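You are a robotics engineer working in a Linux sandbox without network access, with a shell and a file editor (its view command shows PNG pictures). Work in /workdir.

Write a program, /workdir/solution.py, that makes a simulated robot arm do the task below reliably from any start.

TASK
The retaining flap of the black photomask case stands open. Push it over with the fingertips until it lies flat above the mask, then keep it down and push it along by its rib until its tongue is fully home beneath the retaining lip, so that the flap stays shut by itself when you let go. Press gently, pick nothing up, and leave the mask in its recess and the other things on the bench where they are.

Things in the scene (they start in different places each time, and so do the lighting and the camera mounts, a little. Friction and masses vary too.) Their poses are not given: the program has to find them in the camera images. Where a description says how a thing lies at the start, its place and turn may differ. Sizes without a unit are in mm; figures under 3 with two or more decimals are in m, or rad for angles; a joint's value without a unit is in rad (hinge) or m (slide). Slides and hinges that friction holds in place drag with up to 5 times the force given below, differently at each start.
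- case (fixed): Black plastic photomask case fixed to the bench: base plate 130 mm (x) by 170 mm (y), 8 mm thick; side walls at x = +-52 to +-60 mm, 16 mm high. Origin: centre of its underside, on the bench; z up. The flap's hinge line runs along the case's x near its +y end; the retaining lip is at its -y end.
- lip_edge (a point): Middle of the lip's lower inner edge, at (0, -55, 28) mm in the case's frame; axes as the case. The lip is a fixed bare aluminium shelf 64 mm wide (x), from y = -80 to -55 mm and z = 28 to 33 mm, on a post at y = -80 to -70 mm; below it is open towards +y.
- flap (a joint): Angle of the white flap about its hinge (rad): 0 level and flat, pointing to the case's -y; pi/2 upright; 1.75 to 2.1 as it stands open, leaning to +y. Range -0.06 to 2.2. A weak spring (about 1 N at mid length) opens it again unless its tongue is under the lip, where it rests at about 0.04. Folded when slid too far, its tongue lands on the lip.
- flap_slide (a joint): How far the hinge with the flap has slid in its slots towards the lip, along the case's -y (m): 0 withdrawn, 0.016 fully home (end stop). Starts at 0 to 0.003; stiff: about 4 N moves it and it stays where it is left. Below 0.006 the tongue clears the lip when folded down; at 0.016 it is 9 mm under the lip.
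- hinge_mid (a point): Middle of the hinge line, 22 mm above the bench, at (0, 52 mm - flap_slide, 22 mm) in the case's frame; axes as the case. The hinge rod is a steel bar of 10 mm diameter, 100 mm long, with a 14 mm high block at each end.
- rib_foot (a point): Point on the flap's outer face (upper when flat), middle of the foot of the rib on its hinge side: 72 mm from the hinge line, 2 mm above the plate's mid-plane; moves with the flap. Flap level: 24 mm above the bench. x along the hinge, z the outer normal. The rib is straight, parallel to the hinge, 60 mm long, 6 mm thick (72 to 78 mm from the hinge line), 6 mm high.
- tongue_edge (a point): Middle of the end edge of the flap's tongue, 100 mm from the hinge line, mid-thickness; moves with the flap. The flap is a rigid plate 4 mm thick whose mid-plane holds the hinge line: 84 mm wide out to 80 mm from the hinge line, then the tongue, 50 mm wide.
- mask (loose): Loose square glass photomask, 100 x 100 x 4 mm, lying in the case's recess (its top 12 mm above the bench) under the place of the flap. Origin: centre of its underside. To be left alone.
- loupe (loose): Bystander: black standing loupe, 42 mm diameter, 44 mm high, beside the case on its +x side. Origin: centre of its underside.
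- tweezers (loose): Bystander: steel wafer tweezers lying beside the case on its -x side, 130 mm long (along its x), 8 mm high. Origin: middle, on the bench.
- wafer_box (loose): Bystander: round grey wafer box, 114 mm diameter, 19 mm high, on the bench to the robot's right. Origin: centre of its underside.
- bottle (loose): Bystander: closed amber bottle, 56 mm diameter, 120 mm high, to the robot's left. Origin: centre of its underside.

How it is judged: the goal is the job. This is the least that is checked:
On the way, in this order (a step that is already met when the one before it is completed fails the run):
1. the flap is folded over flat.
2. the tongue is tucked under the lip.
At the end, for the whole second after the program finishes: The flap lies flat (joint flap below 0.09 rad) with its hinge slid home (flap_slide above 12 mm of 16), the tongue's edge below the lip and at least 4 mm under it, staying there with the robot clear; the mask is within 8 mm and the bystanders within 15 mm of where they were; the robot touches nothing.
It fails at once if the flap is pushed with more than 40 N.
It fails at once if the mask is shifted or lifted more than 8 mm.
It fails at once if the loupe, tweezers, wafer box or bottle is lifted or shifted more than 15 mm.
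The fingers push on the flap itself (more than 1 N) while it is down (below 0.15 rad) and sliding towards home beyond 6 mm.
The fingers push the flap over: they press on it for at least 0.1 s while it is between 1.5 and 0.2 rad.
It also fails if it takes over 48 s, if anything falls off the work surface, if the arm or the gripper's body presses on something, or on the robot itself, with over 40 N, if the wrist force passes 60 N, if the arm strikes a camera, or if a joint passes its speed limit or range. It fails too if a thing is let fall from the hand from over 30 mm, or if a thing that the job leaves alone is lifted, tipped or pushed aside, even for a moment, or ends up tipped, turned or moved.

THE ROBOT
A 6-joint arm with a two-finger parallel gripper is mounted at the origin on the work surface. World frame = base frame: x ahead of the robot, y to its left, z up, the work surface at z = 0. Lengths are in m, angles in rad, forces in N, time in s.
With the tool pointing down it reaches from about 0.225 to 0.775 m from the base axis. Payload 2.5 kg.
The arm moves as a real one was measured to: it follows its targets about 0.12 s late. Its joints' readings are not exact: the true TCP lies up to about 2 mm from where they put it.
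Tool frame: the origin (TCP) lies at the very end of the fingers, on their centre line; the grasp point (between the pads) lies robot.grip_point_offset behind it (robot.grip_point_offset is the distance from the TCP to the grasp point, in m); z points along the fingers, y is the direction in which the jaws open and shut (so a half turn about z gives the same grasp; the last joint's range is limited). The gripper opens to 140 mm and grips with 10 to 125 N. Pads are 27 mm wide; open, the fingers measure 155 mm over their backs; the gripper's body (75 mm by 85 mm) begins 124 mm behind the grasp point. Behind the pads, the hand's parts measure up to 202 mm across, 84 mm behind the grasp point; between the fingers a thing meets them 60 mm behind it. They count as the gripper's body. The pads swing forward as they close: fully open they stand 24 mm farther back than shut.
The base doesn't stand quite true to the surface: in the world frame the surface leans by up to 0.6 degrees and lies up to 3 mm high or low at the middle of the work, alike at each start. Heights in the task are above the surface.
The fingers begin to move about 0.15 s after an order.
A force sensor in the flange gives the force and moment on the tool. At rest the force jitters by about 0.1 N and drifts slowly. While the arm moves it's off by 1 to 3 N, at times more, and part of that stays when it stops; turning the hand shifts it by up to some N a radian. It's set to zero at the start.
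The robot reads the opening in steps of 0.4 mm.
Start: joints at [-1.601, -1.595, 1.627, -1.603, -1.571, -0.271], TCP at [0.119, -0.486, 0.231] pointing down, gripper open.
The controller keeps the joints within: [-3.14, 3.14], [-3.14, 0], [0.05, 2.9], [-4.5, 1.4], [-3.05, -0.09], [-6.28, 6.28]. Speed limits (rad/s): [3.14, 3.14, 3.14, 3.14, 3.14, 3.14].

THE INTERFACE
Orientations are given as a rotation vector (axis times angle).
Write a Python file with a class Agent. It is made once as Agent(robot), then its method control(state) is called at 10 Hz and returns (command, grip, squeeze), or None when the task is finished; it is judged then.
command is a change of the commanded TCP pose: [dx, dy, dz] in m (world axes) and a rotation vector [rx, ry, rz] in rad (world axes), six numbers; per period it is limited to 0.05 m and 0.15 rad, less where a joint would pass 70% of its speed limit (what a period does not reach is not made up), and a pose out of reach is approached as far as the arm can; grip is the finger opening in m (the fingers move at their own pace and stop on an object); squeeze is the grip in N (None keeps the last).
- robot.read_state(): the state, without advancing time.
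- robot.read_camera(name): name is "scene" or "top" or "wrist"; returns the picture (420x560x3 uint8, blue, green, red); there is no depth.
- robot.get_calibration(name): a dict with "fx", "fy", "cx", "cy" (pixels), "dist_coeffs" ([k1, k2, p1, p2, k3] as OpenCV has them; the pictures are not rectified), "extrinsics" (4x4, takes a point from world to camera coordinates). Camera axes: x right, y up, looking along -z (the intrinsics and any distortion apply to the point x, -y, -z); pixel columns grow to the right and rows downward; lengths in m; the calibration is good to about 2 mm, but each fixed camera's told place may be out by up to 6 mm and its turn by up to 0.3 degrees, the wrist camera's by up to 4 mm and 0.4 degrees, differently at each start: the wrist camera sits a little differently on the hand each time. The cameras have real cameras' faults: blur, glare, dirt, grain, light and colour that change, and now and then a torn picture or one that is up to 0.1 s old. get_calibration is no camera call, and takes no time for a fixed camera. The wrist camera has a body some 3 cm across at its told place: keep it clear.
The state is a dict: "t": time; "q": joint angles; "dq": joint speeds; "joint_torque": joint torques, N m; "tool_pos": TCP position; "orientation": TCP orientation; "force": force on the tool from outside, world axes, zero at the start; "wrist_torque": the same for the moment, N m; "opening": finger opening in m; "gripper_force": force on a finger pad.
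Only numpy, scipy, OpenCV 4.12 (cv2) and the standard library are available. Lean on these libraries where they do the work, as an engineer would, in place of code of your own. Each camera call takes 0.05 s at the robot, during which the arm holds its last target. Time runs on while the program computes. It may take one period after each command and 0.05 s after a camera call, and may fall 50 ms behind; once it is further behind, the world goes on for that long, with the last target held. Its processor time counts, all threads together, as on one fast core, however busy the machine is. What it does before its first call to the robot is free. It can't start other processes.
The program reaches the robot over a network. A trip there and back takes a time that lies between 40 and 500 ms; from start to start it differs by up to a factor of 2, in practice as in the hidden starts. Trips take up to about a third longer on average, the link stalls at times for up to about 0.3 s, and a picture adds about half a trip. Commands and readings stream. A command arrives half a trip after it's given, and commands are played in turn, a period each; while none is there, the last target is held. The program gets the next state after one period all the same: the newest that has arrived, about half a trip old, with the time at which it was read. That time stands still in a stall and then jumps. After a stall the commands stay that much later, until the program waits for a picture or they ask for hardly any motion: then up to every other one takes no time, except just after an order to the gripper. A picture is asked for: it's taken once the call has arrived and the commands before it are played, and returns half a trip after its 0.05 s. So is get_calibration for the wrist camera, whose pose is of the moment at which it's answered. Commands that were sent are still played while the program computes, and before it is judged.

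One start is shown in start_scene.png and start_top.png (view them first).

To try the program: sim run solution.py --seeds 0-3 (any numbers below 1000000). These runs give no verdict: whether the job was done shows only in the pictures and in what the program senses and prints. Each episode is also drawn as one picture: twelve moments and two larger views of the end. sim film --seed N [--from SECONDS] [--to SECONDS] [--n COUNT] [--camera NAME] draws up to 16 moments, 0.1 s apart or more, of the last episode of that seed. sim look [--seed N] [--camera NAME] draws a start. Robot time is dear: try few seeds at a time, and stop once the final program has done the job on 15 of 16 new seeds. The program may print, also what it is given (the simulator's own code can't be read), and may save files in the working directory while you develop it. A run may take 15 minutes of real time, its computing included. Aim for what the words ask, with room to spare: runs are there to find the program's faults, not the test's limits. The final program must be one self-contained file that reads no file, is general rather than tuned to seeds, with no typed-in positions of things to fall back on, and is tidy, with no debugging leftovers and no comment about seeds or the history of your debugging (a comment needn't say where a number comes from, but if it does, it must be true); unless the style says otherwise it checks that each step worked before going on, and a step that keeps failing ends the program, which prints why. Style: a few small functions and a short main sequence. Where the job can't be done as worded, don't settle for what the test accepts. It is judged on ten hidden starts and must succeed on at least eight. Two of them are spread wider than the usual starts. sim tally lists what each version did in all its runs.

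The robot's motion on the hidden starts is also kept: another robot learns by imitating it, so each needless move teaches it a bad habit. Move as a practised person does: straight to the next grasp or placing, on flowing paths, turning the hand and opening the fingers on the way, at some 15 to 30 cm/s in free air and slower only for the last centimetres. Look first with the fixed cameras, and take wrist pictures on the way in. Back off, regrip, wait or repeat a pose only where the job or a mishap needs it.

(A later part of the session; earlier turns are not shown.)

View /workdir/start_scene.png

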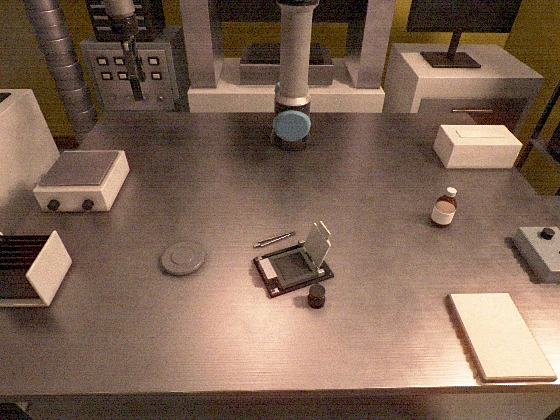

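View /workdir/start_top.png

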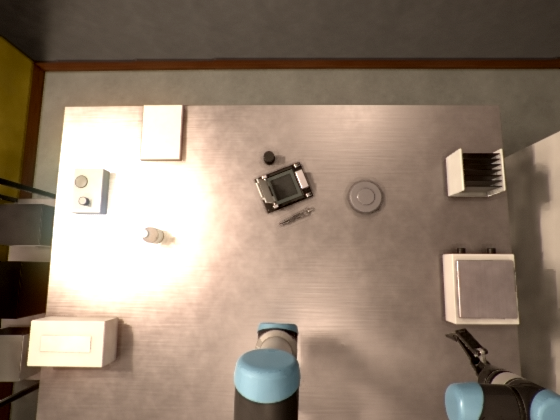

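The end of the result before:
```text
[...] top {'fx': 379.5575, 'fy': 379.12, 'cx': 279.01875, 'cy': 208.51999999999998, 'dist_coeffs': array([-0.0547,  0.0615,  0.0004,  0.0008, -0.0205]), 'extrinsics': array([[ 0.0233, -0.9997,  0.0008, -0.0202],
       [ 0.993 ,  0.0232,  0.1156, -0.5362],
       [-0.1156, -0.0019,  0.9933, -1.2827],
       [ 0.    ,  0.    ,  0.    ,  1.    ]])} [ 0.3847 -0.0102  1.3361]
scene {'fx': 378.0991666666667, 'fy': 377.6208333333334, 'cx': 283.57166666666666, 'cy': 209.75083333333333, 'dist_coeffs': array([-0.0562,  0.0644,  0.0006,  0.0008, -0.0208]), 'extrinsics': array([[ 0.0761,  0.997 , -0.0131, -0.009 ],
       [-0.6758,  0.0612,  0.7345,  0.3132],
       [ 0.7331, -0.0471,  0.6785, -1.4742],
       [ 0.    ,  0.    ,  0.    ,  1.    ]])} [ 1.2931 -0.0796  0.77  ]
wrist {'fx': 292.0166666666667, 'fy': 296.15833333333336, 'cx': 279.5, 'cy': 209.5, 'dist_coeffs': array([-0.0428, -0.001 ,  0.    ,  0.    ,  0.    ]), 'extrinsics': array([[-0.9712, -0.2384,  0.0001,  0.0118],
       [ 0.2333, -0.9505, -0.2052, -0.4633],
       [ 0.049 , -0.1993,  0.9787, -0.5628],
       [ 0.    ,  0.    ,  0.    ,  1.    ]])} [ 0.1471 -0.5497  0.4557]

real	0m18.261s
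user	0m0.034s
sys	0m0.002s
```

```bash
cd /workdir; cat > v0.py <<'E'
import numpy as np, cv2
from scipy.spatial.transform import Rotation as R
def project(cal, pts):
    E=np.diag([1,-1,-1.])@cal['extrinsics'][:3]
    K=np.array([[cal['fx'],0,cal['cx']],[0,cal['fy'],cal['cy']],[0,0,1]])
    p=pts.reshape(-1,3)@E[:,:3].T+E[:,3]
    x,y=p[:,0]/p[:,2],p[:,1]/p[:,2]; r=x*x+y*y; k1,k2,p1,p2,k3=cal['dist_coeffs']
    g=1+r*(k1+r*(k2+r*k3))
    u=x*g+2*p1*x*y+p2*(r+2*x*x); v=y*g+p1*(r+2*y*y)+2*p2*x*y
    return np.c_[u*K[0,0]+K[0,2],v*K[1,1]+K[1,2]].reshape(pts.shape[:-1]+(2,))
def coarse(img,cal):
    st=.004
    X,Y=np.meshgrid(np.arange(.15,.9,st),np.arange(-.5,.5,st),indexing='ij')
    uv=project(cal,np.dstack([X,Y,0*X+.012])).astype('f4')
    g=np.log(cv2.remap(cv2.cvtColor(img,cv2.COLOR_BGR2GRAY).astype('f4'),uv,None,cv2.INTER_LINEAR)+20)
    a=np.arange(-30,31)*st; U,V=np.meshgrid(a,a,indexing='ij'); best=[]
    for yaw in np.radians(np.arange(-180,180,5)):
        x=U*np.cos(yaw)+V*np.sin(yaw); y=-U*np.sin(yaw)+V*np.cos(yaw)
        T=1-((abs(x)<.065)&(abs(y)<.085)).astype('f4')
        T[(abs(x)<.032)&(y>-.08)&(y<-.055)]=1.2
        T[(abs(x)<.042)&(y>.05)&(y<.09)]=.7
        m=cv2.matchTemplate(g,T,cv2.TM_CCOEFF_NORMED); _,s,_,(j,i)=cv2.minMaxLoc(m)
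        best.append((s,X[i+30,0],Y[0,j+30],yaw))
    return max(best),best
if __name__=='__main__':
  import pickle,glob,time
  out=[]
  for f in sorted(glob.glob('data/fix*')):
    d=pickle.load(open(f,'rb')); t=time.time(); b,al=coarse(*d['top']); 
    print(np.round(b,3), max(a[0] for a in al if np.cos(a[3]-b[3])<0),time.time()-t)
    row=[]
    for n in('top','scene'):
        c=project(d[n][1],np.array([b[1],b[2],.03])).astype(int)
        row.append(cv2.resize(d[n][0][c[1]-50:c[1]+50,c[0]-50:c[0]+50],None,fx=3,fy=3,interpolation=cv2.INTER_CUBIC))
    out.append(np.hstack(row))
  cv2.imwrite('z.png',np.vstack([np.hstack(out[i:i+3]) for i in range(0,12,3)]))
E
python3 v0.py
```

View /workdir/z.png

```text
[ 0.78   0.498 -0.012  0.524] 0.7229384779930115 0.06690430641174316
[ 0.773  0.446 -0.028  0.087] 0.7213903069496155 0.06407284736633301
[ 0.755  0.446 -0.14  -0.524] 0.7086665630340576 0.06581592559814453
[ 0.719  0.618 -0.076 -0.611] 0.6547653675079346 0.06684255599975586
[ 0.697  0.594  0.024 -0.524] 0.6564100384712219 0.06409740447998047
[ 0.75   0.63  -0.084 -0.262] 0.7050115466117859 0.06613636016845703
[ 0.73   0.646 -0.124 -0.175] 0.700850248336792 0.0627143383026123
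[ 0.742  0.662  0.084 -0.262] 0.6853678822517395 0.06264901161193848
[0.778 0.514 0.092 0.349] 0.7313306927680969 0.06454920768737793
[ 0.719  0.622 -0.1   -0.436] 0.6574445366859436 0.06514263153076172
[0.827 0.61  0.056 0.349] 0.7899172306060791 0.0625925064086914
[ 0.792  0.586  0.076 -0.524] 0.7482459545135498 0.06109333038330078
```

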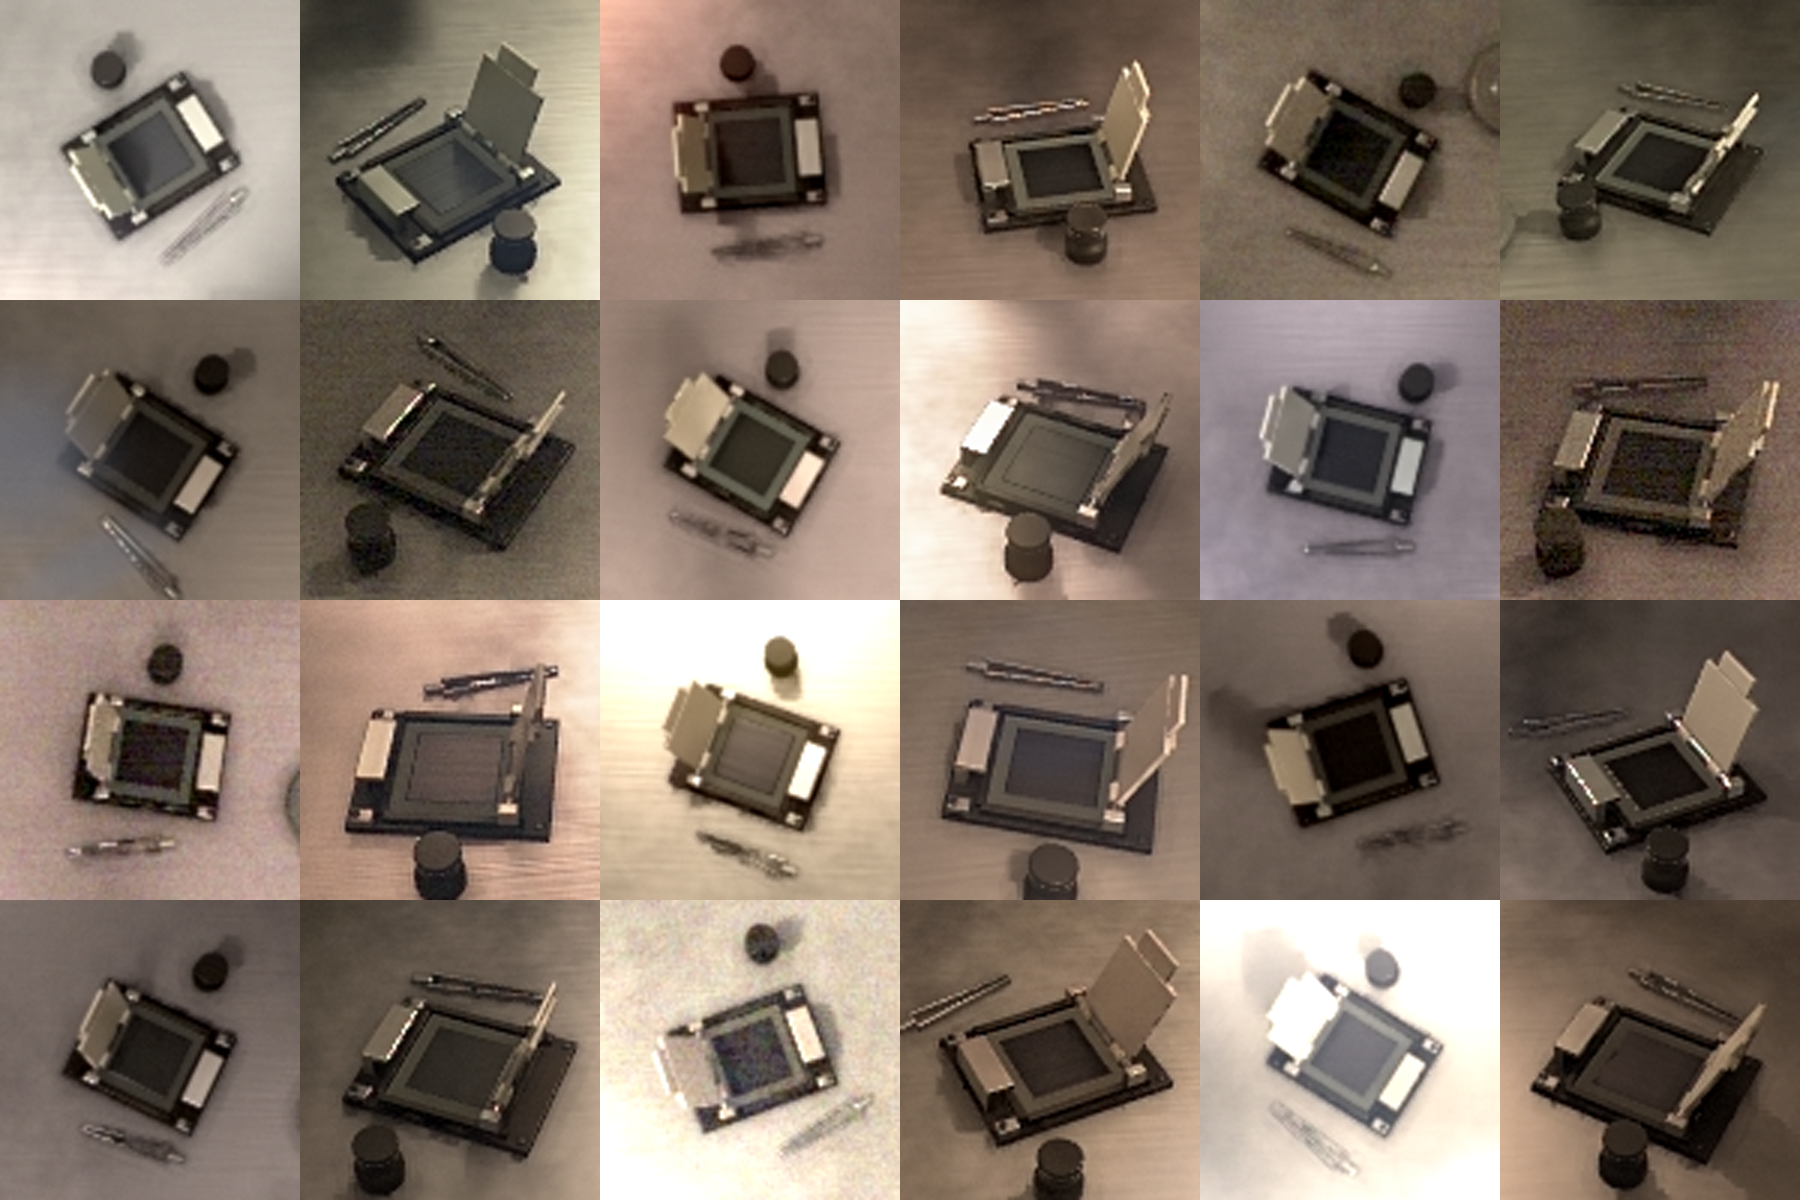

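```bash
cd /workdir; (sed '/^if __name__/,$d' v0.py; cat <<'E'
import pickle,time
class Agent:
    def __init__(s, robot): s.r=robot; s.g=None; s.log=[]; s.pics=[]; s.ph=''
    def control(s, st):
        s.st=st
        if s.g is None:
            s.p=st['tool_pos'].copy(); s.R=R.from_rotvec(st['orientation']); s.g=s.main()
        c=next(s.g,None)
        s.log.append((s.ph,st,s.p.copy()))
        if c is None:
            pickle.dump((s.log,s.pics,s.case),open(f'/workdir/data/exp_{time.time_ns()}.pkl','wb')); return None
        return c,0.,10
    def go(s,p,Rn=None):
        Rn=s.R if Rn is None else Rn
        c=np.r_[p-s.p,(Rn*s.R.inv()).as_rotvec()]; s.p=p; s.R=Rn; return c
    def line(s,p,T,Rn=None):
        p0,R0=s.p,s.R; w=np.zeros(3) if Rn is None else (Rn*R0.inv()).as_rotvec(); n=int(T*10)
        for i in range(1,n+1):
            u=i/n;u=u*u*(3-2*u); yield s.go(p0+(p-p0)*u,R.from_rotvec(w*u)*R0)
    def pic(s,n='wrist'):
        s.pics.append((n,s.r.read_camera(n),s.r.get_calibration(n),s.r.read_state()))
    def main(s):
        s.pic('top'); s.pic('scene'); s.pic()
        (_,x,y,yaw),_=coarse(*s.pics[0][1:3]); s.case=(x,y,yaw)
        C=R.from_euler('z',yaw); W=lambda y_,z_:C.apply([0,y_,z_])+[x,y,0]
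        Rd=C*R.from_matrix(np.array([[0,-1,0],[-1,0,0],[0,0,-1]]).T)
        yield from s.line(W(0,.17),3,Rd); yield from s.line(s.p,.3); s.pic()
        yield from s.line(W(.135,.15),1); yield from s.line(s.p,.3); s.pic()
        yield from s.line(W(.135,.066),1); yield from s.line(s.p,.3); s.pic()
        s.ph='fold'
        def P(th):
            r=.052
            if th>np.pi/2: return W(.052-.1*np.cos(th)+.0155,.022+.1*np.sin(th)-.1+r)
            return W(.052-r*np.cos(th)+.002*np.sin(th)+.0135,.022+r*np.sin(th)+.002*np.cos(th))
        yield from s.line(P(2.1),.5)
        for th in np.linspace(2.1,.15,30): yield s.go(P(th))
        yield from s.line(s.p,.8); s.pic()
        s.ph='down'; f0=s.st['force'].copy()
        while s.st['force'][2]-f0[2]<5 and s.p[2]>.012: yield s.go(s.p+[0,0,-.0002])
        yield from s.line(s.p,1.); s.pic()
        s.ph='up'
        while s.st['force'][2]-f0[2]>2: yield s.go(s.p+[0,0,.0002])
        yield from s.line(s.p+[0,0,.001],.5); yield from s.line(s.p,.5);s.pic()
        s.ph='push'; d=C.apply([0,-1,0]); f0=s.st['force'].copy(); p0=s.p
        while -(s.st['force']-f0)@d<24 and (s.p-p0)@d<.05: yield s.go(s.p+d*.0003)
        yield from s.line(s.p,.8); s.pic()
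        s.ph='back'
        yield from s.line(s.p-d*.004,1); yield from s.line(s.p+[0,0,.06],1);yield from s.line(s.p,.3); s.pic(); s.pic('scene')
E
) > exp.py; sim run exp.py --seeds 1; ls pics data
```

```text
seed 1: ran (41.45 s)
  peaks (forces smoothed over 0.04 s; joint_speed as a share of its limit): {'wrist_N': 26.54, 'joint_speed': 0.25}
seed 1 drawn, picture: /workdir/pics/film_13_1.png
1 run
data:
exp_1799214530072496430.pkl
fix_1799214408303783864.pkl
fix_1799214408463240511.pkl
fix_1799214408914347776.pkl
fix_1799214410031886815.pkl
fix_1799214412863146871.pkl
fix_1799214412965768787.pkl
fix_1799214413128669964.pkl
fix_1799214416362693432.pkl
fix_1799214418062053822.pkl
fix_1799214418939526465.pkl
fix_1799214419177191771.pkl
fix_1799214421275905868.pkl

pics:
film_13_1.png
look_1.png
look_10.png
look_11.png
look_12.png
look_13.png
look_2.png
look_3.png
look_4.png
look_5.png
look_6.png
look_7.png
look_8.png
look_9.png
```

```bash
cd /workdir; cat > ana.py <<'E'
import pickle,glob,numpy as np,cv2
from scipy.spatial.transform import Rotation as R
np.set_printoptions(precision=2,suppress=True,linewidth=150)
log,pics,case=pickle.load(open(sorted(glob.glob('data/exp*'))[-1],'rb'))
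C=R.from_euler('z',case[2]).inv(); o=np.array([case[0],case[1],0])
for i,(ph,st,p) in enumerate(log):
    if ph and (i%2==0): print(ph,round(st['t'],2),C.apply(p-o)[1:]*1e3,C.apply(st['tool_pos']-o)*1e3,C.apply(st['force']),C.apply(st['wrist_torque']),st['opening'])
im=[p[1] for p in pics[2:11]]
cv2.imwrite('z.png',np.vstack([np.hstack(im[i:i+3]) for i in (0,3,6)]))
E
python3 ana.py
```

View /workdir/z.png

View /workdir/pics/film_13_1.png

```text
fold 7.3 [129.01  64.  ] [ -0.01 135.    66.  ] [1.65 0.39 0.13] [ 0.01 -0.01  0.03] 0.0
fold 7.49 [119.75  60.91] [  0.04 132.71  65.27] [1.23 1.04 0.59] [ 0.04 -0.01  0.01] 0.0
fold 7.7 [117.98  60.32] [  0.02 124.01  62.34] [1.27 0.31 0.32] [ 0.01 -0.01  0.02] 0.0
fold 7.88 [105.96  66.31] [ -0.02 118.7   60.55] [ 1.3   0.24 -0.02] [-0.03 -0.01  0.02] 0.0
fold 8.1 [93.23 70.63] [  0.01 111.67  63.63] [0.98 0.98 0.37] [ 0.03 -0.02  0.02] 0.0
fold 8.3 [80.04 73.21] [ 0.05 99.47 68.62] [0.97 0.97 0.6 ] [ 0.01 -0.02  0.02] 0.0
fold 8.48 [67.05 74.02] [ 0.07 87.64 71.85] [1.73 1.3  0.48] [ 0.16 -0.03  0.02] 0.0
fold 8.7 [60.06 73.75] [ 0.09 73.83 73.73] [1.11 1.21 0.35] [ 0.2  -0.03  0.02] 0.0
fold 8.9 [53.17 72.56] [ 0.05 63.94 73.96] [0.84 1.1  0.51] [ 0.14 -0.03  0.01] 0.0
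fold 9.1 [46.5  70.45] [ 0.05 56.86 73.27] [0.99 0.74 0.49] [ 0.14 -0.02  0.01] 0.0
fold 9.3 [40.18 67.46] [ 0.03 50.05 71.62] [1.78 1.72 0.54] [ 0.14 -0.02  0.03] 0.0
fold 9.5 [34.31 63.66] [ 0.05 43.57 69.1 ] [1.38 1.02 1.05] [ 0.18 -0.01  0.02] 0.0
fold 9.7 [29.01 59.1 ] [ 0.07 37.4  65.78] [1.7  1.09 1.76] [ 0.13 -0.03  0.02] 0.0
fold 9.89 [24.36 53.87] [ 0.09 31.99 61.82] [1.12 0.89 1.17] [ 0.09 -0.02  0.01] 0.0
fold 10.1 [20.46 48.07] [ 0.11 26.75 56.77] [1.65 0.44 1.55] [ 0.   -0.03  0.02] 0.0
fold 10.29 [17.37 41.79] [ 0.11 22.58 51.53] [ 1.78 -0.21  1.79] [-0.06 -0.03  0.02] -0.0
fold 10.5 [15.15 35.16] [ 0.11 18.8  45.29] [2.04 0.16 2.08] [-0.18 -0.02  0.03] -0.0
fold 10.69 [14.38 31.75] [ 0.11 16.17 39.13] [ 1.06 -0.55  1.7 ] [-0.28 -0.03  0.03] -0.0
fold 10.9 [14.38 31.75] [ 0.06 14.43 32.81] [ 2.14 -0.59  1.7 ] [-0.34 -0.13  0.04] -0.0
fold 11.09 [14.38 31.75] [ 0.07 14.2  31.93] [ 1.66 -0.34  1.36] [-0.28 -0.06  0.03] -0.0
fold 11.3 [14.38 31.75] [ 0.08 14.19 31.9 ] [ 1.71 -0.22  1.2 ] [-0.26 -0.05  0.03] -0.0
down 11.5 [14.38 31.55] [ 0.09 14.19 31.89] [ 1.76 -0.26  1.28] [-0.26 -0.05  0.03] -0.0
down 11.95 [14.38 31.15] [ 0.1  14.19 31.84] [ 1.54 -0.42  1.41] [-0.28 -0.04  0.02] -0.0
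down 12.14 [14.38 30.75] [ 0.1  14.13 31.52] [ 1.5  -0.7   1.43] [-0.39 -0.03  0.02] -0.0
down 12.34 [14.38 30.35] [ 0.08 14.14 31.1 ] [ 1.48 -0.94  1.55] [-0.39 -0.03  0.02] -0.0
down 12.55 [14.38 29.95] [ 0.08 14.14 30.7 ] [ 1.46 -0.67  2.12] [-0.38 -0.03  0.02] -0.0
down 12.75 [14.38 29.55] [ 0.09 14.13 30.32] [ 1.03 -0.36  2.23] [-0.37 -0.02  0.01] -0.0
down 12.93 [14.38 29.15] [ 0.1  14.12 29.97] [ 1.43 -0.37  1.98] [-0.41 -0.02  0.02] -0.0
down 13.14 [14.38 28.75] [ 0.09 14.13 29.54] [ 1.29 -0.68  2.33] [-0.42 -0.02  0.02] -0.0
down 13.35 [14.38 28.35] [ 0.09 14.14 29.11] [ 1.57 -0.59  2.22] [-0.4  -0.02  0.02] -0.0
down 13.55 [14.38 27.95] [ 0.09 14.12 28.72] [ 1.59 -0.73  2.18] [-0.43 -0.02  0.03] -0.0
down 13.75 [14.38 27.55] [ 0.09 14.12 28.32] [ 1.52 -0.71  2.02] [-0.44 -0.02  0.02] -0.0
down 13.95 [14.38 27.15] [ 0.1  14.1  27.93] [ 1.42 -0.57  1.64] [-0.45 -0.02  0.02] -0.0
down 14.15 [14.38 26.75] [ 0.09 14.09 27.54] [ 1.64 -0.71  1.7 ] [-0.44 -0.01  0.02] -0.0
down 14.35 [14.38 26.35] [ 0.08 14.09 27.13] [ 1.39 -0.74  1.8 ] [-0.44 -0.02  0.02] -0.0
down 14.53 [14.38 25.95] [ 0.09 14.1  26.76] [ 1.22 -0.55  1.52] [-0.46 -0.02  0.02] -0.0
down 14.75 [14.38 25.55] [ 0.09 14.1  26.34] [ 1.47 -0.81  1.54] [-0.45 -0.01  0.02] -0.0
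down 14.93 [14.38 25.15] [ 0.09 14.11 25.96] [ 1.29 -0.36  1.76] [-0.51 -0.01  0.01] -0.0
down 15.14 [14.38 24.75] [ 0.08 14.08 25.55] [ 1.14 -0.98  1.83] [-0.49 -0.01  0.01] -0.0
down 15.35 [14.38 24.35] [ 0.09 14.08 25.16] [ 1.33 -0.93  1.68] [-0.47 -0.02  0.02] -0.0
down 15.53 [14.38 23.95] [ 0.1  14.08 24.79] [ 1.23 -1.08  1.41] [-0.52 -0.01  0.02] -0.0
down 15.74 [14.38 23.55] [ 0.1  14.07 24.39] [ 1.02 -0.85  1.69] [-0.51 -0.    0.01] -0.0
down 15.94 [14.38 23.15] [ 0.13 14.04 24.08] [ 0.33 -0.59  3.7 ] [-0.31  0.21  0.01] 0.0
down 16.15 [14.38 22.75] [ 0.11 14.02 23.68] [ 0.19 -0.77  4.  ] [-0.36  0.23  0.02] 0.0
down 16.34 [14.38 22.55] [ 0.15 13.98 23.37] [-0.73 -0.08  7.03] [-0.09  0.5   0.02] 0.0
down 16.54 [14.38 22.55] [ 0.22 13.96 23.22] [-2.49  1.45 12.36] [0.45 1.05 0.04] 0.0
down 16.75 [14.38 22.55] [ 0.21 13.92 23.22] [-2.66  1.75 12.84] [0.5  1.12 0.04] 0.0
down 16.95 [14.38 22.55] [ 0.22 13.94 23.22] [-2.85  1.57 12.63] [0.51 1.11 0.04] 0.0
down 17.15 [14.38 22.55] [ 0.22 13.93 23.24] [-2.43  1.55 12.6 ] [0.5  1.12 0.04] 0.0
up 17.35 [14.38 22.75] [ 0.21 13.96 23.21] [-2.55  1.69 12.42] [0.51 1.12 0.04] 0.0
up 17.84 [14.38 23.15] [ 0.22 13.93 23.28] [-2.1   1.49 11.26] [0.37 0.99 0.03] 0.0
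up 18.03 [14.38 23.55] [ 0.16 13.99 23.41] [-0.73 -0.03  6.21] [-0.15  0.47  0.02] 0.0
up 18.23 [14.38 23.85] [ 0.11 14.03 23.61] [ 0.45 -1.12  2.53] [-0.52  0.05  0.  ] -0.0
up 18.43 [14.38 24.4 ] [ 0.1  14.05 23.95] [ 0.32 -1.01  2.29] [-0.47  0.05  0.02] -0.0
up 18.64 [14.38 24.75] [ 0.11 14.09 24.36] [ 0.88 -1.17  1.98] [-0.46 -0.01  0.01] -0.0
up 18.84 [14.38 24.75] [ 0.06 14.24 24.73] [ 1.06 -0.34  0.82] [-0.23 -0.05  0.02] 0.0
up 19.02 [14.38 24.75] [ 0.05 14.26 24.82] [ 0.85 -0.61  1.13] [-0.22 -0.06  0.02] 0.0
push 19.24 [14.08 24.75] [ 0.05 14.23 24.87] [ 1.18 -0.48  0.91] [-0.22 -0.06  0.02] 0.0
push 19.67 [13.48 24.75] [ 0.08 14.18 24.86] [0.82 0.14 1.18] [ 0.02 -0.04  0.02] 0.0
push 19.87 [12.88 24.75] [ 0.06 13.86 24.79] [0.85 1.12 1.12] [ 0.42 -0.03  0.02] -0.0
push 20.05 [12.28 24.75] [ 0.05 13.32 24.77] [0.64 1.39 1.13] [ 0.42 -0.02  0.01] -0.0
push 20.26 [11.68 24.75] [ 0.06 12.7  24.79] [0.76 1.51 0.99] [ 0.42 -0.02  0.02] -0.0
push 20.47 [11.08 24.75] [ 0.05 12.08 24.78] [1.04 1.35 0.74] [ 0.41 -0.02  0.02] -0.0
push 20.67 [10.48 24.75] [ 0.07 11.49 24.79] [1.08 1.12 1.  ] [ 0.39 -0.02  0.02] -0.0
push 20.87 [ 9.88 24.75] [ 0.05 10.87 24.77] [0.74 0.98 1.18] [ 0.39 -0.01  0.01] -0.0
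push 21.06 [ 9.28 24.75] [ 0.05 10.28 24.78] [0.89 1.24 1.39] [ 0.38 -0.02  0.01] -0.0
push 21.27 [ 8.68 24.75] [ 0.03  9.69 24.77] [1.41 1.08 0.9 ] [ 0.38 -0.02  0.02] -0.0
push 21.47 [ 8.08 24.75] [ 0.05  9.09 24.77] [1.04 1.46 1.17] [ 0.37 -0.01  0.01] -0.0
push 21.67 [ 7.48 24.75] [ 0.05  8.5  24.76] [1.02 1.54 1.54] [ 0.38 -0.01  0.02] -0.0
push 21.86 [ 6.88 24.75] [ 0.05  7.91 24.78] [1.39 1.94 1.61] [ 0.37 -0.01  0.02] -0.0
push 22.07 [ 6.28 24.75] [ 0.04  7.31 24.78] [1.56 1.53 1.21] [ 0.36 -0.01  0.02] -0.0
push 22.27 [ 5.68 24.75] [ 0.04  6.71 24.76] [1.43 1.32 1.06] [ 0.36 -0.01  0.02] -0.0
push 22.47 [ 5.08 24.75] [ 0.04  6.12 24.76] [1.11 1.69 1.4 ] [ 0.35 -0.01  0.02] -0.0
push 22.67 [ 4.48 24.75] [ 0.06  5.51 24.77] [1.23 1.73 1.3 ] [ 0.35 -0.01  0.02] -0.0
push 22.86 [ 3.88 24.75] [ 0.05  4.94 24.78] [1.67 1.85 1.68] [ 0.35 -0.02  0.01] -0.0
push 23.07 [ 3.28 24.75] [ 0.03  4.3  24.76] [1.68 2.38 1.5 ] [ 0.34 -0.01  0.02] -0.0
push 23.27 [ 2.68 24.75] [ 0.05  3.71 24.78] [1.63 1.93 1.41] [ 0.34 -0.02  0.02] -0.0
push 23.47 [ 2.08 24.75] [ 0.03  3.13 24.76] [1.54 1.81 1.54] [ 0.33 -0.02  0.02] -0.0
push 23.67 [ 1.48 24.75] [ 0.03  2.5  24.77] [1.45 1.82 1.24] [ 0.33 -0.01  0.02] -0.0
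push 23.85 [ 0.88 24.75] [ 0.04  1.95 24.77] [1.61 1.29 1.28] [ 0.33 -0.02  0.03] -0.0
push 24.07 [ 0.28 24.75] [ 0.04  1.3  24.77] [1.56 1.62 0.77] [ 0.33 -0.02  0.02] -0.0
push 24.27 [-0.32 24.75] [ 0.03  0.69 24.76] [1.17 1.74 1.17] [ 0.32 -0.02  0.02] -0.0
push 24.47 [-0.92 24.75] [ 0.03  0.09 24.78] [1.1  1.86 1.03] [ 0.32 -0.01  0.01] -0.0
push 24.67 [-1.52 24.75] [ 0.02 -0.5  24.76] [1.51 1.79 0.95] [ 0.32 -0.02  0.02] -0.0
push 24.87 [-2.12 24.75] [ 0.03 -1.11 24.79] [1.33 1.67 1.14] [ 0.31 -0.02  0.02] -0.0
push 25.06 [-2.72 24.75] [ 0.04 -1.68 24.77] [1.48 1.71 0.7 ] [ 0.31 -0.02  0.02] -0.0
push 25.23 [-3.32 24.75] [ 0.02 -2.17 24.76] [1.43 1.69 1.14] [ 0.3  -0.02  0.03] -0.0
push 25.46 [-3.92 24.75] [ 0.03 -2.88 24.76] [1.45 1.61 1.02] [ 0.3  -0.02  0.02] -0.0
push 25.66 [-4.52 24.75] [ 0.03 -3.5  24.78] [1.48 1.59 0.89] [ 0.3  -0.02  0.03] -0.0
push 25.87 [-5.12 24.75] [ 0.02 -4.12 24.77] [1.76 1.97 0.79] [ 0.3  -0.01  0.02] -0.0
push 26.06 [-5.72 24.75] [ 0.02 -4.68 24.77] [2.02 1.03 0.75] [ 0.29 -0.02  0.03] -0.0
push 26.27 [-6.32 24.75] [ 0.02 -5.3  24.75] [1.59 1.33 0.69] [ 0.29 -0.02  0.02] -0.0
push 26.46 [-6.92 24.75] [ 0.04 -5.89 24.78] [1.44 1.25 0.73] [ 0.29 -0.02  0.02] -0.0
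push 26.67 [-7.52 24.75] [ 0.02 -6.51 24.77] [1.35 1.18 0.94] [ 0.29 -0.01  0.02] -0.0
push 26.8 [-8.12 24.75] [ 0.03 -6.9  24.76] [0.99 1.1  1.04] [ 0.28 -0.01  0.02] -0.0
push 27.07 [-8.72 24.75] [ 0.03 -7.69 24.77] [1.3  1.18 0.86] [ 0.28 -0.01  0.02] -0.0
push 27.27 [-9.32 24.75] [ 0.04 -8.23 24.78] [1.2  1.2  0.43] [ 0.28 -0.01  0.02] -0.0
push 27.46 [-9.92 24.75] [ 0.03 -8.8  24.76] [1.02 1.29 0.4 ] [ 0.28 -0.03  0.02] -0.0
push 27.66 [-10.52  24.75] [ 0.01 -9.42 24.76] [0.9  1.27 0.42] [ 0.27 -0.01  0.02] -0.0
push 27.87 [-11.12  24.75] [  0.02 -10.04  24.77] [1.25 1.67 0.66] [ 0.27 -0.02  0.02] -0.0
push 28.05 [-11.72  24.75] [  0.04 -10.61  24.78] [1.71 1.39 0.82] [ 0.27 -0.02  0.03] -0.0
push 28.27 [-12.32  24.75] [  0.03 -11.24  24.78] [1.56 1.2  0.76] [ 0.27 -0.01  0.02] -0.0
push 28.47 [-12.92  24.75] [  0.02 -11.85  24.76] [1.61 0.92 0.86] [ 0.26 -0.02  0.03] -0.0
push 28.67 [-13.52  24.75] [  0.03 -12.43  24.76] [1.23 1.02 0.4 ] [ 0.26 -0.02  0.02] -0.0
push 28.86 [-14.12  24.75] [  0.02 -13.02  24.76] [1.42 1.23 0.65] [ 0.26 -0.02  0.02] -0.0
push 29.07 [-14.72  24.75] [  0.02 -13.64  24.77] [2.02 1.47 0.47] [ 0.26 -0.02  0.02] -0.0
push 29.27 [-15.32  24.75] [  0.02 -14.25  24.77] [1.65 1.36 0.47] [ 0.25 -0.02  0.03] -0.0
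push 29.47 [-15.92  24.75] [  0.04 -14.86  24.79] [1.59 1.53 0.55] [ 0.25 -0.01  0.02] -0.0
push 29.66 [-16.52  24.75] [  0.04 -15.43  24.77] [1.79 1.28 0.8 ] [ 0.25 -0.01  0.02] -0.0
push 29.87 [-17.12  24.75] [  0.01 -16.05  24.75] [1.43 1.29 0.95] [ 0.25 -0.02  0.02] -0.0
push 30.07 [-17.72  24.75] [  0.03 -16.67  24.78] [1.09 1.35 0.91] [ 0.24 -0.02  0.01] -0.0
push 30.27 [-18.32  24.75] [  0.03 -17.25  24.77] [1.52 1.55 0.7 ] [ 0.24 -0.02  0.02] -0.0
push 30.47 [-18.92  24.75] [  0.01 -17.49  24.65] [1.87 4.28 0.43] [ 1.14 -0.04  0.04] 0.0
push 30.67 [-19.52  24.75] [ -0.02 -17.68  24.47] [1.86 7.13 0.25] [ 2.07 -0.06  0.04] 0.0
push 30.85 [-20.12  24.75] [ -0.01 -17.79  24.32] [1.79 9.61 0.5 ] [ 2.97 -0.09  0.04] 0.0
push 31.07 [-20.72  24.75] [ -0.04 -17.95  24.13] [ 1.93 12.81  1.11] [ 4.13 -0.08  0.03] 0.0
push 31.27 [-21.32  24.75] [ -0.01 -18.45  24.13] [ 1.66 12.8   1.3 ] [ 4.18 -0.08  0.03] 0.0
push 31.47 [-21.92  24.75] [ -0.02 -19.06  24.13] [ 1.37 12.67  1.35] [ 4.18 -0.08  0.03] 0.0
push 31.67 [-22.52  24.75] [ -0.   -19.66  24.14] [ 1.18 12.78  1.14] [ 4.19 -0.1   0.02] 0.0
push 31.86 [-23.12  24.75] [  0.   -20.23  24.14] [ 0.76 13.03  1.42] [ 4.19 -0.1   0.02] 0.0
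push 32.06 [-23.72  24.75] [ -0.01 -20.82  24.13] [ 1.44 12.9   1.35] [ 4.19 -0.12  0.03] 0.0
push 32.26 [-24.32  24.75] [  0.01 -21.43  24.14] [ 1.24 12.89  1.22] [ 4.19 -0.13  0.02] 0.0
push 32.45 [-24.92  24.75] [  0.01 -22.    24.14] [ 1.35 13.1   1.52] [ 4.19 -0.14  0.02] 0.0
push 32.66 [-25.52  24.75] [  0.02 -22.64  24.15] [ 1.27 12.82  1.73] [ 4.19 -0.16  0.01] 0.0
push 32.87 [-26.12  24.75] [  0.03 -23.24  24.14] [ 1.61 12.94  1.63] [ 4.19 -0.17  0.02] 0.0
push 33.06 [-26.72  24.75] [  0.03 -23.83  24.15] [ 1.19 12.75  1.85] [ 4.19 -0.18  0.01] 0.0
push 33.27 [-27.32  24.75] [  0.04 -24.44  24.14] [ 1.47 12.67  1.66] [ 4.2  -0.19  0.02] 0.0
push 33.47 [-27.92  24.75] [  0.04 -25.05  24.16] [ 1.43 12.87  1.73] [ 4.2  -0.21  0.01] 0.0
push 33.67 [-28.52  24.75] [  0.05 -25.66  24.15] [ 1.34 12.86  1.37] [ 4.2  -0.21  0.01] 0.0
push 33.86 [-29.12  24.75] [  0.05 -26.21  24.15] [ 1.67 13.04  1.37] [ 4.21 -0.23  0.01] 0.0
push 34.07 [-29.72  24.75] [  0.05 -26.85  24.13] [ 1.61 12.32  1.49] [ 4.21 -0.25  0.01] 0.0
push 34.25 [-30.32  24.75] [  0.07 -27.41  24.17] [ 1.68 12.59  1.76] [ 4.2  -0.25  0.02] 0.0
push 34.45 [-30.92  24.75] [  0.09 -28.    24.17] [ 1.68 12.67  1.84] [ 4.2  -0.26  0.01] 0.0
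push 34.67 [-31.52  24.75] [  0.07 -28.65  24.18] [ 1.48 12.73  1.92] [ 4.21 -0.28  0.02] 0.0
push 34.87 [-32.12  24.75] [  0.09 -29.27  24.17] [ 2.02 12.54  1.45] [ 4.21 -0.29  0.01] 0.0
push 35.06 [-32.72  24.75] [  0.1  -29.85  24.19] [ 2.05 12.53  1.74] [ 4.2  -0.3   0.01] 0.0
push 35.27 [-33.32  24.75] [  0.09 -30.45  24.16] [ 1.93 12.75  2.01] [ 4.22 -0.31  0.02] 0.0
push 35.47 [-33.92  24.75] [  0.1  -31.05  24.18] [ 1.56 13.29  2.24] [ 4.36 -0.32  0.01] 0.0
push 35.66 [-34.52  24.75] [  0.11 -31.21  24.06] [ 1.6  16.32  2.55] [ 5.42 -0.31 -0.  ] 0.0
push 35.87 [-35.12  24.75] [  0.1  -31.36  23.9 ] [ 1.61 19.61  3.59] [ 6.53 -0.28 -0.01] 0.0
push 36.07 [-35.72  24.75] [  0.11 -31.48  23.75] [ 1.65 22.45  4.21] [ 7.59 -0.26 -0.02] 0.0
push 36.27 [-35.72  24.75] [  0.12 -31.65  23.63] [ 1.46 25.48  4.84] [ 8.66 -0.23 -0.03] 0.0
push 36.46 [-35.72  24.75] [  0.11 -31.71  23.53] [ 1.38 26.83  5.53] [ 9.2  -0.21 -0.03] 0.0
push 36.66 [-35.72  24.75] [  0.14 -31.72  23.54] [ 1.24 26.74  5.33] [ 9.22 -0.21 -0.03] 0.0
push 36.86 [-35.72  24.75] [  0.11 -31.7   23.52] [ 1.47 26.76  5.18] [ 9.22 -0.21 -0.03] 0.0
back 37.33 [-35.3   24.75] [  0.11 -31.7   23.5 ] [ 1.49 26.86  5.23] [ 9.23 -0.21 -0.04] 0.0
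back 37.53 [-34.31  24.75] [  0.14 -31.6   23.54] [ 1.76 25.65  4.81] [ 8.83 -0.31 -0.04] 0.0
back 37.73 [-33.13  24.75] [  0.15 -31.41  23.71] [ 1.9  21.71  3.71] [ 7.39 -0.34 -0.02] 0.0
back 37.93 [-32.13  24.75] [  0.13 -31.17  23.97] [ 2.27 15.8   2.2 ] [ 5.22 -0.39  0.  ] -0.0
back 38.13 [-31.72  24.75] [  0.12 -30.94  24.25] [ 2.64 10.07  0.69] [ 3.27 -0.43  0.02] -0.0
back 38.33 [-31.72  30.99] [  0.12 -30.81  24.44] [2.64 6.93 0.28] [ 2.2  -0.43  0.04] 0.0
back 38.53 [-31.72  45.87] [  0.04 -30.58  26.94] [ 3.02  7.62 -0.71] [ 2.45 -0.5   0.05] -0.0
back 38.73 [-31.72  63.63] [ -0.12 -31.39  38.06] [1.26 0.24 0.4 ] [-0.04 -0.02  0.02] 0.0
back 38.92 [-31.72  78.51] [  0.   -31.74  53.51] [ 0.99  0.37 -0.3 ] [ 0.   -0.01  0.02] 0.0
back 38.92 [-31.72  84.75] [  0.   -31.74  53.51] [ 0.99  0.37 -0.3 ] [ 0.   -0.01  0.02] 0.0
back 39.33 [-31.72  84.75] [ -0.11 -31.62  73.76] [ 1.29  1.23 -0.62] [ 0.01 -0.01  0.02] 0.0
back 39.52 [-31.72  84.75] [  0.06 -31.79  82.19] [1.25 0.21 0.57] [ 0.   -0.02  0.02] 0.0
```

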